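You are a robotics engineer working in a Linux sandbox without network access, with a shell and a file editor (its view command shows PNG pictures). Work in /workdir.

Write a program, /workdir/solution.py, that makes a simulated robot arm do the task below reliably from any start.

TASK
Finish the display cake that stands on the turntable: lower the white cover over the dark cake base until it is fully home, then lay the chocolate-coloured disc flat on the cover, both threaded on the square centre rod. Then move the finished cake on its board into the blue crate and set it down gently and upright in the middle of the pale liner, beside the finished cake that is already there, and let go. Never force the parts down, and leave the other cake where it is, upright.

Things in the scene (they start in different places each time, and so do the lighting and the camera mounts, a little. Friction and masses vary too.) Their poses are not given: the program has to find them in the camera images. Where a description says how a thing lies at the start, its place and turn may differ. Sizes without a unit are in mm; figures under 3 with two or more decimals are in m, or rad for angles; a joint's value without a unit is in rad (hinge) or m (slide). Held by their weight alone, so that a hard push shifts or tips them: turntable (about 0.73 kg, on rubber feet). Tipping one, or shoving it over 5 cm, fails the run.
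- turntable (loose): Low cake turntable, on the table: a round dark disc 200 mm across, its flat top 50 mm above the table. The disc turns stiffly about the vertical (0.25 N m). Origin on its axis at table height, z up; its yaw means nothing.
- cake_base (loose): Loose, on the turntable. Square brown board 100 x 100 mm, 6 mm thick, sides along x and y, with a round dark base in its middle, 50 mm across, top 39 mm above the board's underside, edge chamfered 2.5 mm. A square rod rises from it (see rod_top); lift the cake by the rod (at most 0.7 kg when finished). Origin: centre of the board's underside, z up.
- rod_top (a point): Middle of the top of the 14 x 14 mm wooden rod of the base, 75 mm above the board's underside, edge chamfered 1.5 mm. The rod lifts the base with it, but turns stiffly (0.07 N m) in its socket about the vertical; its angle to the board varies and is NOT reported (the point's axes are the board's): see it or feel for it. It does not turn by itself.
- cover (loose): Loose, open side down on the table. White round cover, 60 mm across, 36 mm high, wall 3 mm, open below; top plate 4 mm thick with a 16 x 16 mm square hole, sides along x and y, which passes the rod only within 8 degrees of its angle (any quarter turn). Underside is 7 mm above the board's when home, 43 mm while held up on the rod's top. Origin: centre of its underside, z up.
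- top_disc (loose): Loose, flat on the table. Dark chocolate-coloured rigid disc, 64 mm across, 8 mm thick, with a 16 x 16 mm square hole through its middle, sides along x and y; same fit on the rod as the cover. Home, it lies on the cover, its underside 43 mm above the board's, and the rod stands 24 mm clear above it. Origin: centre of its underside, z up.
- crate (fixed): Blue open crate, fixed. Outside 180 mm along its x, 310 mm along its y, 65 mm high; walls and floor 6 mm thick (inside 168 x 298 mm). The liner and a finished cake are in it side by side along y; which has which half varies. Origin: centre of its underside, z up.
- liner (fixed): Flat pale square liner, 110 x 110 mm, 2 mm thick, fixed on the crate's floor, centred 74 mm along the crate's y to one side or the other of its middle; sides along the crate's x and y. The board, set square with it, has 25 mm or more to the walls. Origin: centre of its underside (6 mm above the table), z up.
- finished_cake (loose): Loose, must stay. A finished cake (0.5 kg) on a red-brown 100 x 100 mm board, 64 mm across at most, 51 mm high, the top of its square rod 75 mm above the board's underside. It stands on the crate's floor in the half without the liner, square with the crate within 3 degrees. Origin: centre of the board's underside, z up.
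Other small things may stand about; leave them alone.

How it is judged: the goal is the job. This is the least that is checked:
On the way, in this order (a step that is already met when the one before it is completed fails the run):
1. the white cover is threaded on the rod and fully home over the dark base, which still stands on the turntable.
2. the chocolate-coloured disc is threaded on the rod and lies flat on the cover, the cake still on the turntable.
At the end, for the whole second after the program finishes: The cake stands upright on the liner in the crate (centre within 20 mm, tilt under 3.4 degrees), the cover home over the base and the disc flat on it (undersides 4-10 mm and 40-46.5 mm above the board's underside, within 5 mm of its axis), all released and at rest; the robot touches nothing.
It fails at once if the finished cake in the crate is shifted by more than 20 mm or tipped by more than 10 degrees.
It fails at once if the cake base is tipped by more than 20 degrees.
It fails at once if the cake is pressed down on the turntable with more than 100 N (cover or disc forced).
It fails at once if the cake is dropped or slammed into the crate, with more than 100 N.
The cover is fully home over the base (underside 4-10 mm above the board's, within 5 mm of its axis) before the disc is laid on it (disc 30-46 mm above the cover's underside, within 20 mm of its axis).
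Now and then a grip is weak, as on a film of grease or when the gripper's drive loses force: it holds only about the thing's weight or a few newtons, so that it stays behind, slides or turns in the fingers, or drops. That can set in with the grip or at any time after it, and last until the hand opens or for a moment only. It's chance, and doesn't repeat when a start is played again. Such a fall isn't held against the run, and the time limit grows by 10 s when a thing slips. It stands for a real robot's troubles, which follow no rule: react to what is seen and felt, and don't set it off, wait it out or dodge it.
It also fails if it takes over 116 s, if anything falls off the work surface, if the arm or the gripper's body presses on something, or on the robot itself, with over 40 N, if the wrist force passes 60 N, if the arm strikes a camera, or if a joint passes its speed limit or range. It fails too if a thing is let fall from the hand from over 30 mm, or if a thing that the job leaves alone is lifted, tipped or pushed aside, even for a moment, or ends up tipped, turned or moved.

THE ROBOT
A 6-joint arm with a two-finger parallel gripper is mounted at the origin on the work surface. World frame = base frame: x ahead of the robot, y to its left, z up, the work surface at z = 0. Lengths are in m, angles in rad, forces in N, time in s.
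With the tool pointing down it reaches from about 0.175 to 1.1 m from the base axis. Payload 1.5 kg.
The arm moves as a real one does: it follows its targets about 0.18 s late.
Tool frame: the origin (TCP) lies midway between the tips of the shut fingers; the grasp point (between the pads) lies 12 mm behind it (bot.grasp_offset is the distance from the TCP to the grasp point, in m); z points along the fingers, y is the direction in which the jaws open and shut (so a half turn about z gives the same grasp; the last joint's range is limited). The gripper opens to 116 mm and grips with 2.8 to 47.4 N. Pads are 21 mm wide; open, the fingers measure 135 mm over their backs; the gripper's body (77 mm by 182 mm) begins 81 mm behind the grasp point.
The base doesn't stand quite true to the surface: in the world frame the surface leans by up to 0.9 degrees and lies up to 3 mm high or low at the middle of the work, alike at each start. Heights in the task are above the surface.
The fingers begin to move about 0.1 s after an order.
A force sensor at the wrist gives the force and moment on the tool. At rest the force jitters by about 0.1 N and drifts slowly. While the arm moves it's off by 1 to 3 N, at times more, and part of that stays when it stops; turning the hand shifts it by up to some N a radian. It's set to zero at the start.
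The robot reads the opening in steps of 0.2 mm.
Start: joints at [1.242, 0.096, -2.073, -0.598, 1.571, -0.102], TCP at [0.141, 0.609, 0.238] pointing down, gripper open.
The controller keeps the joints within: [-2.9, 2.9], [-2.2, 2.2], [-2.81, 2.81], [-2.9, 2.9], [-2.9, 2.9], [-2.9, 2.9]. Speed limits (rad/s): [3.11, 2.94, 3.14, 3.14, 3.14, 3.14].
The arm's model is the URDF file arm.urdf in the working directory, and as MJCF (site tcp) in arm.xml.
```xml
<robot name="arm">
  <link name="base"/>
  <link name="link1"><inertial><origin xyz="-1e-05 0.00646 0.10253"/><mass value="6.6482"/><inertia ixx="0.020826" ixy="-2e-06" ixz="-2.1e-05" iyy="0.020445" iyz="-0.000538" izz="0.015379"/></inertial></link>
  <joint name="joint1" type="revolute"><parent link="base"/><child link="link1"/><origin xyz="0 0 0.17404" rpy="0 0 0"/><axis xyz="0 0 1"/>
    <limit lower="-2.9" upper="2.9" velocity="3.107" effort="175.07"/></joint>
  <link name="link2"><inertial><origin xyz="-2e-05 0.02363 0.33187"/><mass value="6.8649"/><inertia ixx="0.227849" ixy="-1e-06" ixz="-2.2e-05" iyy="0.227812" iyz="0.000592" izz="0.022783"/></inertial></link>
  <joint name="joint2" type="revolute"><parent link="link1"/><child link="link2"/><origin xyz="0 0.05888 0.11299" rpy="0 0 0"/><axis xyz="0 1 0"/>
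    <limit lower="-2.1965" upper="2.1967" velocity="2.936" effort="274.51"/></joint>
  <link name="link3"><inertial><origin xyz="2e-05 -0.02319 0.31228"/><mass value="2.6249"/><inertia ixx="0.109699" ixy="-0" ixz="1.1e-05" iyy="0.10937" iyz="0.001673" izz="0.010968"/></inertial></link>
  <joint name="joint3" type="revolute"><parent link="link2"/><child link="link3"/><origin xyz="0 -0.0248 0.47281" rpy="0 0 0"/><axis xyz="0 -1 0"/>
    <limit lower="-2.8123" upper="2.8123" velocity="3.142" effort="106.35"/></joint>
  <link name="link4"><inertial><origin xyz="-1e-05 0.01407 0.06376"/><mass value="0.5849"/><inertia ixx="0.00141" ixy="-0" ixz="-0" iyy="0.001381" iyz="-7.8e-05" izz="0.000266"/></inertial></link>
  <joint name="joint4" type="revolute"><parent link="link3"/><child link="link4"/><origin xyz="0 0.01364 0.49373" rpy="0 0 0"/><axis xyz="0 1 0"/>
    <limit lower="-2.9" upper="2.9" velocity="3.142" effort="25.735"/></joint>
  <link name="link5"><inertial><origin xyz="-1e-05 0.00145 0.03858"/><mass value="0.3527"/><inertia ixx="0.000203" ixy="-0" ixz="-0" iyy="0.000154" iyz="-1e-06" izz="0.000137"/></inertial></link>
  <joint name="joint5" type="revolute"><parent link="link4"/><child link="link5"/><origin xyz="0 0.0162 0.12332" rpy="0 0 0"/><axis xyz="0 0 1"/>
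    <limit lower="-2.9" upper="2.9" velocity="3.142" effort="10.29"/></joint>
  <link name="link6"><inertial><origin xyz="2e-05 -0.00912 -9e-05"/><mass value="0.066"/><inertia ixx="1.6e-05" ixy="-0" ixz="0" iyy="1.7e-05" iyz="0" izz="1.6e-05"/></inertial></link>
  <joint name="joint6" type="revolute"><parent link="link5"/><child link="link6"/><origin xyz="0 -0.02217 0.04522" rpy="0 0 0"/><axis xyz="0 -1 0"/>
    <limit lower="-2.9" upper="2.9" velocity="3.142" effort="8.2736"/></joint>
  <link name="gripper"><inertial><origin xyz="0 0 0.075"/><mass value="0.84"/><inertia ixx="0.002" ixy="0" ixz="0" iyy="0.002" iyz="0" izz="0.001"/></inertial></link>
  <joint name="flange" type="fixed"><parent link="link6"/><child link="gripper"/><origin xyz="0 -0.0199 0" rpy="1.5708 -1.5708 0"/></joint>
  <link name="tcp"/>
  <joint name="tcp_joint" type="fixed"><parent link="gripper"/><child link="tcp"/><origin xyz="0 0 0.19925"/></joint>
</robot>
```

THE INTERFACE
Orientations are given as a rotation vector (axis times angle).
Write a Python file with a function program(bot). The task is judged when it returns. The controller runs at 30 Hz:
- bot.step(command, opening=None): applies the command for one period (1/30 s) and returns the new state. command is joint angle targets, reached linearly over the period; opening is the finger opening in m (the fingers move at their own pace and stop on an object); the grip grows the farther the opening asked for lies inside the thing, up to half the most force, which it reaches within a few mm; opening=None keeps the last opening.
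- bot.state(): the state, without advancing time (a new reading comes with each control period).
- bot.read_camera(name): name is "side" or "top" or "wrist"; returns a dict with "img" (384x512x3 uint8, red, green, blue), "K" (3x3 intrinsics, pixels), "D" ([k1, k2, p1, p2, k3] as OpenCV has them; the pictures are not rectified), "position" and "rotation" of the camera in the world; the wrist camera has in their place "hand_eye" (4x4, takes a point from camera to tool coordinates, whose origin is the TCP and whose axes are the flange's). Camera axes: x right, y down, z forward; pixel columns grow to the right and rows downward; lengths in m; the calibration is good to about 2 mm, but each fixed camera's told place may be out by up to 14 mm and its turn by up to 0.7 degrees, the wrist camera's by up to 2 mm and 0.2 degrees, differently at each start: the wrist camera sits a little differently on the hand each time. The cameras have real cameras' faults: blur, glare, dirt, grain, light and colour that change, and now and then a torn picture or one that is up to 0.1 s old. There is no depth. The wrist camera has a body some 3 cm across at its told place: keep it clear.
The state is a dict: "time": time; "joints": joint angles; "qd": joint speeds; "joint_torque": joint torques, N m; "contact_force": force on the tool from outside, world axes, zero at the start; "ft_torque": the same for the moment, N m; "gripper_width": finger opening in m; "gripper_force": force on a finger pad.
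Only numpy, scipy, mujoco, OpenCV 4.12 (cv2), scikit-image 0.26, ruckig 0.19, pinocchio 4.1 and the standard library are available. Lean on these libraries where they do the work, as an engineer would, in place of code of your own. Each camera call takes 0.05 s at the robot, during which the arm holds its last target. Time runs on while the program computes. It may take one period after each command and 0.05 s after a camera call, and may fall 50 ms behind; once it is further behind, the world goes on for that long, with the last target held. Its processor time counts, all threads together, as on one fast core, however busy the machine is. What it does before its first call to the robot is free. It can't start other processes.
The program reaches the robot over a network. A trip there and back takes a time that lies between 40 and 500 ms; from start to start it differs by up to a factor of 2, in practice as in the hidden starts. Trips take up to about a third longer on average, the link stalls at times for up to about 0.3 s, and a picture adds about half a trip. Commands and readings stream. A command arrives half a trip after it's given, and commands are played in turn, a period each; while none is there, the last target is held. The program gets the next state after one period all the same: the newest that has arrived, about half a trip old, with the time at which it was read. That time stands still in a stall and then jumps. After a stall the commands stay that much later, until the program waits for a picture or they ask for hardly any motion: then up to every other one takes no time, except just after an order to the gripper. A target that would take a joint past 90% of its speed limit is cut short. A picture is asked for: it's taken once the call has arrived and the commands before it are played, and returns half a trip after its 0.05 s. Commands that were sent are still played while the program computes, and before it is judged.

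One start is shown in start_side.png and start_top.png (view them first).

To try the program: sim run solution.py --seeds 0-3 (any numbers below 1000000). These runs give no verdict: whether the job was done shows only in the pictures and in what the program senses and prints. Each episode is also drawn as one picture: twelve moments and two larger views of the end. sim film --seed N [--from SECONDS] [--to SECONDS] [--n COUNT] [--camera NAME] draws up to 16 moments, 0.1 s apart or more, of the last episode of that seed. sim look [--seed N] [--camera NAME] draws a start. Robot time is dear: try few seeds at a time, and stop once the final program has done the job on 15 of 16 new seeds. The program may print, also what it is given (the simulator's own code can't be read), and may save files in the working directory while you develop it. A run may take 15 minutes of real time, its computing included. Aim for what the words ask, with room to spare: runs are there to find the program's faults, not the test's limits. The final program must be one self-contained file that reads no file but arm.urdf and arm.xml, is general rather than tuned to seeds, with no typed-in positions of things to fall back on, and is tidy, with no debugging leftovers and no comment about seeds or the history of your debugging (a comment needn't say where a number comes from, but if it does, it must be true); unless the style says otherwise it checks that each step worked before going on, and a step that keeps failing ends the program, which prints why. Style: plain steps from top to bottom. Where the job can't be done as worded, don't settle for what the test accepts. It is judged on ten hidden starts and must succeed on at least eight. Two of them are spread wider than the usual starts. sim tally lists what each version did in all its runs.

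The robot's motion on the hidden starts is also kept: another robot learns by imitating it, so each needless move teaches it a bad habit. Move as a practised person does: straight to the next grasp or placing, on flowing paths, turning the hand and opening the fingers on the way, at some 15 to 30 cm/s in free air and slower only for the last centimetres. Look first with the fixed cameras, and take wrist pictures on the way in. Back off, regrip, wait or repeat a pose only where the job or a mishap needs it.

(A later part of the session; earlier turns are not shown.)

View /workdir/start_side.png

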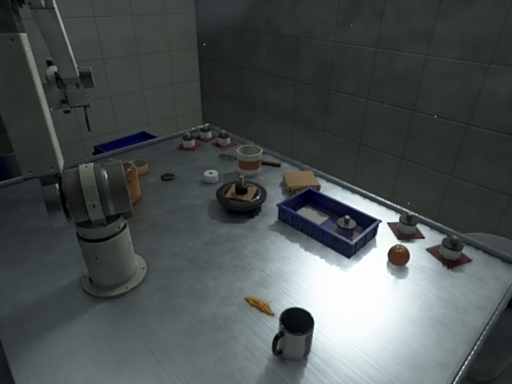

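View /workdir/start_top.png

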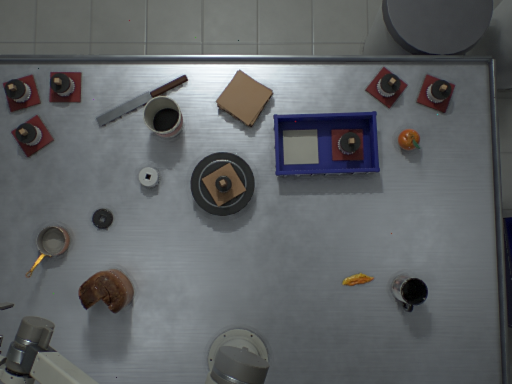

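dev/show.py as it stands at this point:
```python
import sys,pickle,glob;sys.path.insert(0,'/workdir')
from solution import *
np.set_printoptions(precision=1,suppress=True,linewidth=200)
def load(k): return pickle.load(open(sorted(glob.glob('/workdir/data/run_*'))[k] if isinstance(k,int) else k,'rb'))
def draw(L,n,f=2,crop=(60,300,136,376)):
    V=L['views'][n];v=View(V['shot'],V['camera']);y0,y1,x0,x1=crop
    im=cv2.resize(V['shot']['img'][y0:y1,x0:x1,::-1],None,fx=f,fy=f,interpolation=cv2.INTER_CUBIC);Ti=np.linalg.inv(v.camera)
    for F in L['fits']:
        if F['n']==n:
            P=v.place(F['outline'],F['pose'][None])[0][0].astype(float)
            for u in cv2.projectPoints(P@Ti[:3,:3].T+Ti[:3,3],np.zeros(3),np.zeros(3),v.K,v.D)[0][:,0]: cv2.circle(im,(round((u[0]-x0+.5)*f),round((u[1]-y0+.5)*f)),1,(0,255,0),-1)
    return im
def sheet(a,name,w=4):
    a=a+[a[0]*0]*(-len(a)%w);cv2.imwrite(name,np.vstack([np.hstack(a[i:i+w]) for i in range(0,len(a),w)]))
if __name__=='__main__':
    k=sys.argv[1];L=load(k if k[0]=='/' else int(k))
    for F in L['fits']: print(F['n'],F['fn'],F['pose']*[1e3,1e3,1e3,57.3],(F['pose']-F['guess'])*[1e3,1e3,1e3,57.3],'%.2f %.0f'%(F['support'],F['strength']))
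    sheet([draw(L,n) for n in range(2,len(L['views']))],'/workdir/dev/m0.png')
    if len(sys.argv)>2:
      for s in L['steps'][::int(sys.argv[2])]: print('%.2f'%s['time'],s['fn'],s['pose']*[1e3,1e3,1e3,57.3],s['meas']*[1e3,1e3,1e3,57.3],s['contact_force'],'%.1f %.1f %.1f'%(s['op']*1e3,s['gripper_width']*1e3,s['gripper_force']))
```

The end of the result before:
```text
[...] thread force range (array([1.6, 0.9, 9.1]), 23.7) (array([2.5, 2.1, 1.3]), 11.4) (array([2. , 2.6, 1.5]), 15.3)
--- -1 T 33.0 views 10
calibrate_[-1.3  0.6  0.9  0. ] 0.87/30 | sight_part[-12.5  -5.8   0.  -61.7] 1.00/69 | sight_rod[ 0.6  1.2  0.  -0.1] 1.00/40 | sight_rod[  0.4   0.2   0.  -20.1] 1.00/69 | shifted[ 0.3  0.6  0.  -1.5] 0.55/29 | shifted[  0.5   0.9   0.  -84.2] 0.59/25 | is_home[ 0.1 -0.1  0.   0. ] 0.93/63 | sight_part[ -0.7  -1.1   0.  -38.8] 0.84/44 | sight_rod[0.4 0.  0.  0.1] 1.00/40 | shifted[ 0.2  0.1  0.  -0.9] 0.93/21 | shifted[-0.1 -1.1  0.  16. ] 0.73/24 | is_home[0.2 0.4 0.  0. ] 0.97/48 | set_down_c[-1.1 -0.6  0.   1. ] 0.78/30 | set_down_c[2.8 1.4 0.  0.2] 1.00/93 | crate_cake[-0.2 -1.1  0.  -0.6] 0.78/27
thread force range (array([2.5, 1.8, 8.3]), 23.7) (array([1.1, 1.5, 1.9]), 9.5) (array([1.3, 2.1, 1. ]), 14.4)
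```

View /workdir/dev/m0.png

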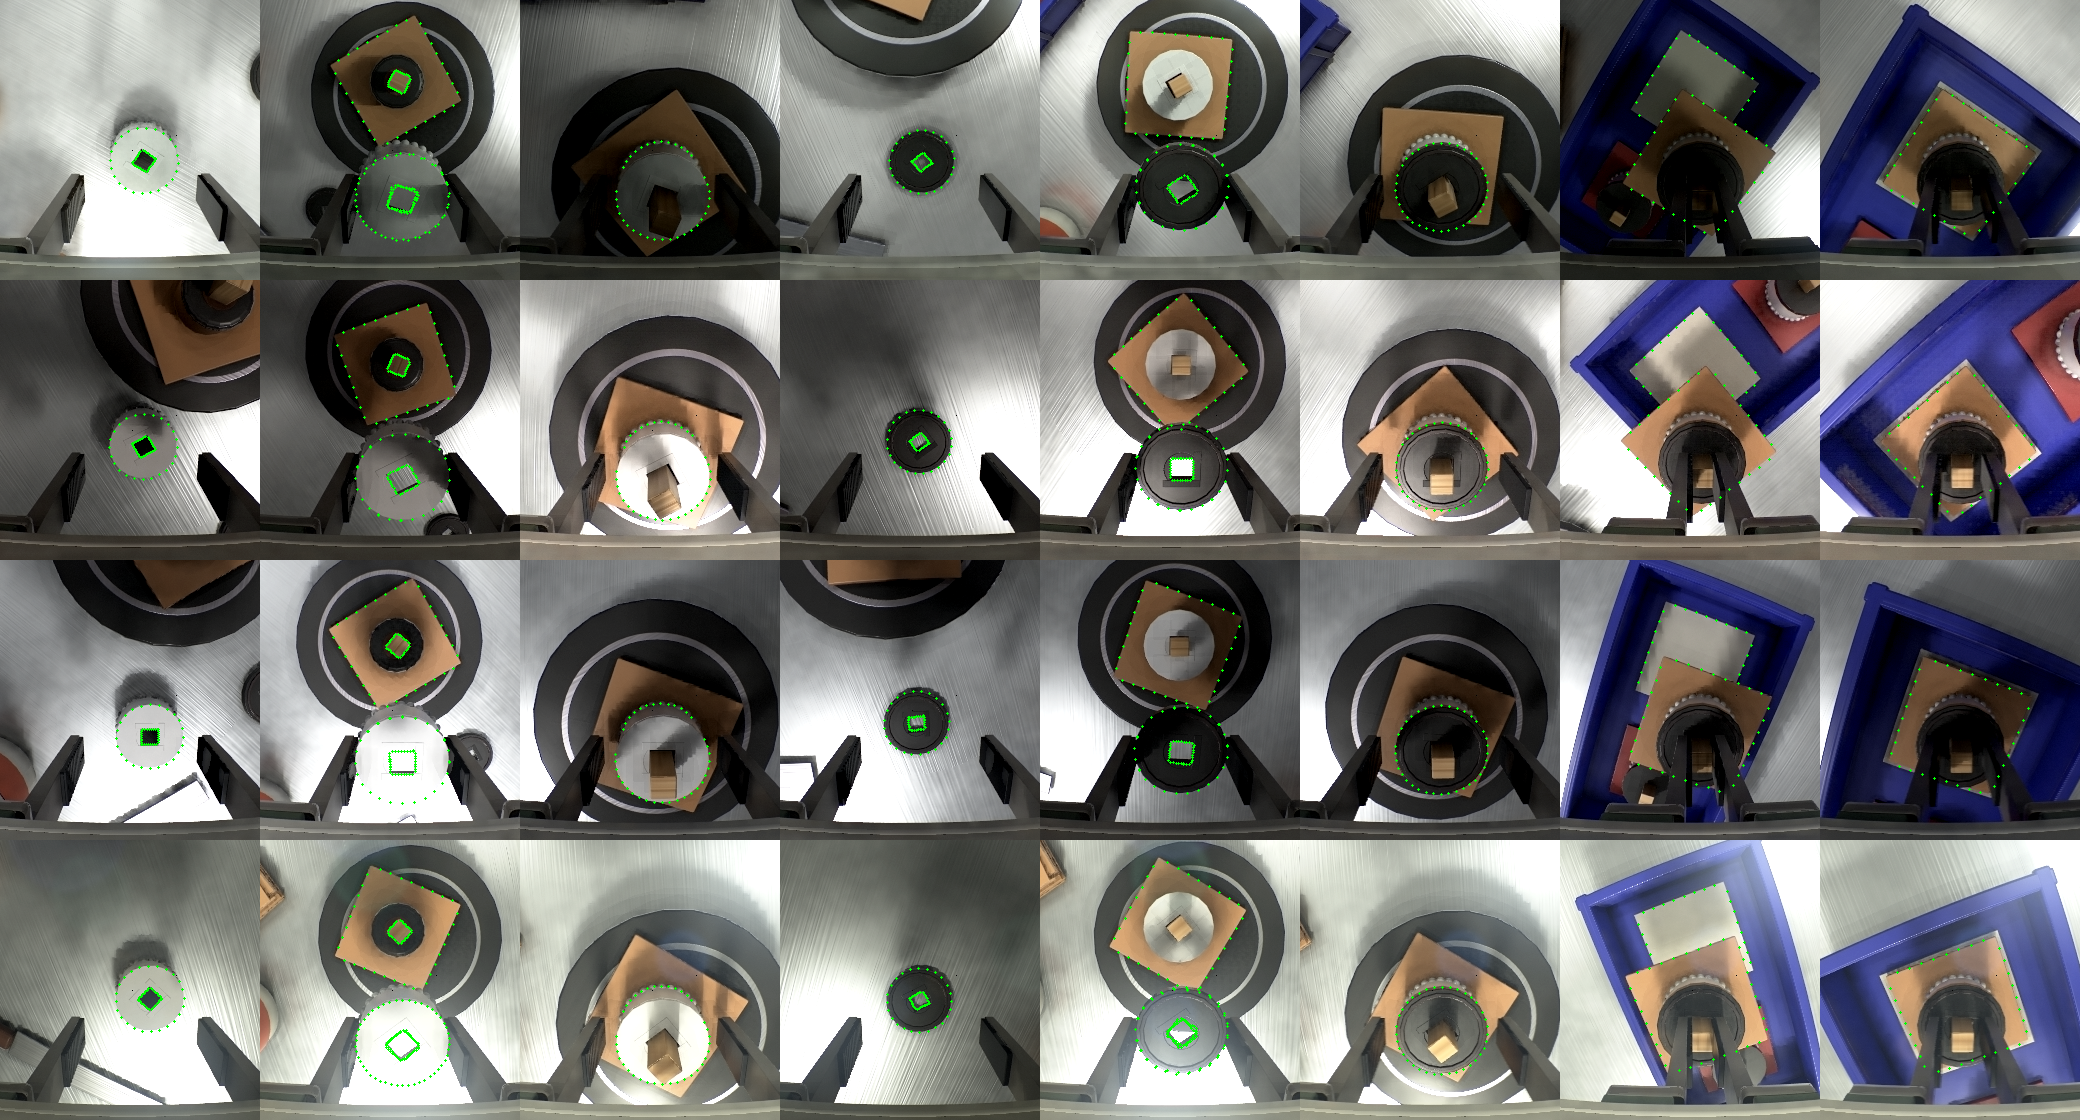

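```bash
cd /workdir; cat > dev/z.py <<'E'
import sys;sys.path.insert(0,'dev')
from show import *
a=[];b=[]
for k in range(-int(sys.argv[1]),0):
    L=load(k)
    for fn,lst,h in(('sight_part',a,20),('shifted',b,25)):
        F=[F for F in L['fits'] if F['fn']==fn and F['outline'][0,2]<.01][0];V=L['views'][F['n']];Ti=np.linalg.inv(V['camera'])
        u=cv2.projectPoints((Ti@np.r_[F['pose'][:3]+[0,0,.008],1])[None,:3],np.zeros(3),np.zeros(3),V['shot']['K'],V['shot']['D'])[0].ravel().astype(int)
        V['shot']['img']=(255*(V['shot']['img']/255)**.6).astype('u1')
        L2=dict(L,fits=[F]);lst.append(draw(L2,F['n'],400//2//h,(u[1]-h,u[1]+h,u[0]-h,u[0]+h)))
sheet(a+b,'dev/m0.png',len(a))
E
python dev/z.py 5;  python dev/show.py -3 2 | awk '$2=="thread" && $1>19' | tail -32
```

View /workdir/dev/m0.png

```text
19.81 thread [442.6 154.5 146.5 -52.1] [430.1 170.4 146.5 -52. ] [ 2.5 -2.  -0.7] 62.7 63.0 15.7
19.84 thread [448.5 146.9 146.5 -52.2] [430.2 170.1 146.5 -52. ] [ 2.2 -2.  -0.8] 62.7 63.1 15.7
19.93 thread [454.6 139.1 146.5 -52.2] [430.8 168.8 146.5 -52. ] [ 2.2 -2.  -1. ] 62.7 63.1 15.6
20.01 thread [460.6 131.5 146.4 -52.3] [432.1 165.4 146.5 -52. ] [ 2.2 -2.3 -0.8] 62.7 63.1 15.6
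20.07 thread [465.8 124.9 145.8 -52.3] [433.5 161.1 145.7 -52. ] [ 0.7 -1.9 -1. ] 62.7 63.1 15.6
20.13 thread [469.7 119.9 144.6 -52.3] [436.3 156.5 145.  -52. ] [ 1.7 -1.9 -1.1] 62.7 63.1 15.6
20.18 thread [472.2 116.7 142.6 -52.3] [439.4 152.8 144.9 -52.1] [ 2.  -2.4 -1.1] 62.7 63.1 15.6
20.23 thread [473.3 115.3 140.  -52.3] [444.1 147.9 145.  -52.1] [ 1.5 -2.  -1.5] 62.7 63.1 15.6
20.33 thread [473.6 114.9 137.  -52.3] [454.8 136.4 145.5 -52.3] [ 2.6 -2.4 -1.3] 62.7 63.1 15.6
20.40 thread [473.6 114.9 134.2 -52.3] [460.3 129.6 145.  -52.4] [ 2.6 -2.3 -1.1] 62.7 63.1 15.6
20.43 thread [473.6 114.9 131.7 -52.3] [462.3 127.4 144.8 -52.4] [ 2.2 -2.5 -1.5] 62.7 63.1 15.6
20.54 thread [473.6 114.9 129.4 -52.3] [469.3 119.5 142.8 -52.5] [ 2.6 -2.4 -0.6] 62.7 63.1 15.6
20.59 thread [473.6 114.9 127.4 -52.3] [471.  117.5 141.3 -52.5] [ 2.5 -2.3 -0.8] 62.7 63.1 15.6
20.67 thread [473.6 114.9 125.4 -52.3] [472.3 116.  138.5 -52.4] [ 1.9 -2.7 -1.1] 62.7 63.1 15.6
20.71 thread [473.6 114.9 123.4 -52.3] [473.  115.6 137.1 -52.4] [ 1.8 -3.1 -1.4] 62.7 63.1 15.6
20.80 thread [473.6 114.9 121.4 -52.3] [474.4 115.5 134.3 -52.3] [ 1.4 -2.3 -1.2] 62.7 63.1 15.6
20.86 thread [473.6 114.9 119.4 -52.3] [475.2 115.5 132.8 -52.3] [ 2.1 -2.1 -0.6] 62.7 63.1 15.6
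20.93 thread [473.6 114.9 117.4 -52.3] [476.2 115.6 131.  -52.3] [ 2.2 -2.3 -0.8] 62.7 63.1 15.6
21.01 thread [473.6 114.9 115.4 -52.3] [477.  115.7 129.3 -52.3] [ 2.4 -2.4 -0.5] 62.7 63.1 15.6
21.05 thread [473.6 114.9 113.4 -52.3] [477.  115.7 128.  -52.3] [ 2.4 -2.2 -0.5] 62.7 63.1 15.6
21.12 thread [473.6 114.9 111.4 -52.3] [476.6 115.6 125.4 -52.3] [-1.5 -3.4 10.5] 62.7 63.1 16.0
21.21 thread [473.6 114.9 109.4 -52.3] [475.3 115.5 122.  -52.3] [ 2.2 -2.2 -0.8] 62.7 63.1 15.6
21.27 thread [473.6 114.9 107.4 -52.3] [474.4 115.4 119.2 -52.3] [ 2.4 -2.1 -0.2] 62.7 63.1 15.6
21.32 thread [473.6 114.9 105.4 -52.3] [474.1 115.4 117.4 -52.3] [ 3.7 -1.3 -0.5] 62.7 63.1 15.6
21.39 thread [473.6 114.9 103.4 -52.3] [474.1 115.3 115.4 -52.3] [ 3.4 -1.1 -0.4] 62.7 63.1 15.6
21.48 thread [473.6 114.9 101.4 -52.3] [474.2 115.  112.9 -52.3] [ 3.4 -1.6 -0.6] 62.7 63.1 15.6
21.53 thread [473.6 114.9  99.5 -52.3] [474.2 114.9 111.1 -52.3] [ 2.9 -1.6 -0.9] 62.7 63.1 15.6
21.60 thread [473.6 114.9  97.8 -52.3] [474.1 114.9 109.1 -52.3] [ 2.7 -1.8 -0.2] 62.7 63.1 15.6
21.62 thread [473.6 114.9  96.6 -52.3] [474.  114.8 108.3 -52.3] [ 3.  -1.5 -0.6] 62.7 63.1 15.6
21.74 thread [473.6 114.9  95.9 -52.3] [473.9 114.8 104.6 -52.3] [ 2.8 -1.6 -0.9] 62.7 63.1 15.6
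21.81 thread [473.6 114.9  95.6 -52.3] [473.8 114.8 102.6 -52.3] [ 3.1 -1.1 -0.8] 62.7 63.1 15.6
21.87 thread [473.6 114.9  95.6 -52.3] [473.7 114.7 100.9 -52.3] [ 3.3 -1.5 -0.9] 62.7 63.1 15.6
Traceback (most recent call last):
  File "/workdir/dev/z.py", line 7, in <module>
    F=[F for F in L['fits'] if F['fn']==fn and F['outline'][0,2]<.01][0];V=L['views'][F['n']];Ti=np.linalg.inv(V['camera'])
      ~~~~~~~~~~~~~~~~~~~~~~~~~~~~~~~~~~~~~~~~~~~~~~~~~~~~~~~~~~~~~~~^^^
IndexError: list index out of range
```

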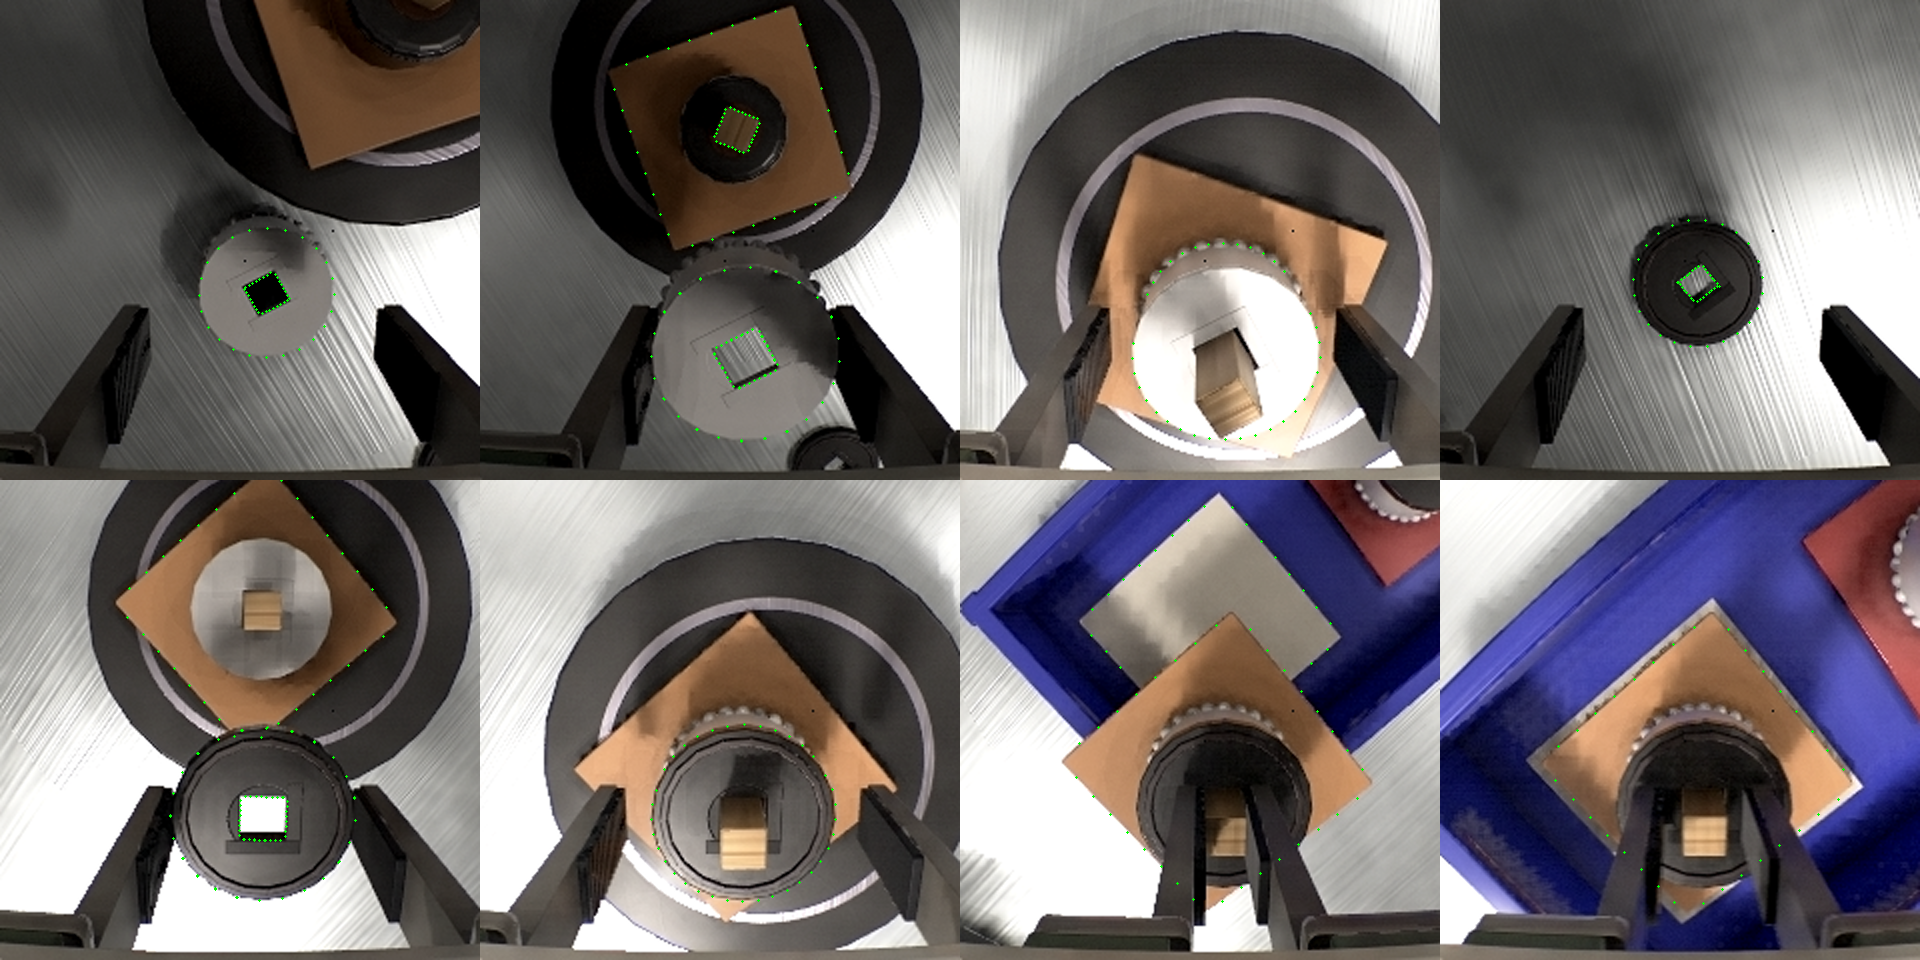

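```bash
cd /workdir; sed -i "s/F\['fn'\]==fn and/F['fn'] in (fn,'thread' if fn=='shifted' else '') and/" dev/z.py; cat > dev/lat.py <<'E'
import sys;sys.path.insert(0,'dev')
from show import *
for k in range(-int(sys.argv[1]),0):
    S=load(k)['steps'];G={}
    for i,s in enumerate(S):
        if s['fn']=='thread' and s['op']<.066 and round(s['op'],6) not in(.058,.062): G.setdefault(s['op'],[]).append(i)
    for op,I in G.items():
        ent=.107 if op<.0605 else .1265;goal=S[I[-1]]['pose'];I=range(I[0],min(I[-1]+8,len(S)))
        M=np.array([S[i]['meas'] for i in I]);e=np.hypot(*(M[:,:2]-goal[:2]).T)*1e3
        F=np.array([S[i]['contact_force'] for i in I])
        print(k,'cover' if op<.0605 else 'disc ',np.array([e[np.argmax(M[:,2]<ent+h/1e3)] for h in(15,10,6,3,0,-3,-8,-16)]),'dF',np.ptp(F[20:-6],axis=0))
E
python dev/lat.py 4; python dev/z.py 5
```

View /workdir/dev/m0.png

```text
-4 cover [0.8 0.4 0.4 0.4 0.5 0.5 0.3 0.2] dF [1.4 2.7 2. ]
-4 disc  [2.4 1.4 0.9 0.5 0.7 0.6 0.5 0.4] dF [1.8 2.9 1.8]
-3 cover [0.5 0.7 0.6 0.5 0.1 0.2 0.2 0.2] dF [2.  1.8 1.8]
-3 disc  [3.8 0.7 2.2 3.5 3.1 1.8 0.7 0.5] dF [ 5.2  2.3 12.3]
-2 cover [0.3 0.6 0.6 0.1 0.1 0.2 0.2 0.2] dF [2.5 2.3 1.5]
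-2 disc  [1.3 0.6 0.6 0.6 0.5 0.3 0.3 0.2] dF [2.  2.6 1.7]
-1 cover [0.8 0.8 0.6 0.3 0.2 0.2 0.1 0. ] dF [1.2 1.5 1.9]
-1 disc  [1.5 0.8 0.6 0.6 0.6 0.5 0.5 0.2] dF [1.8 2.1 1.1]
```

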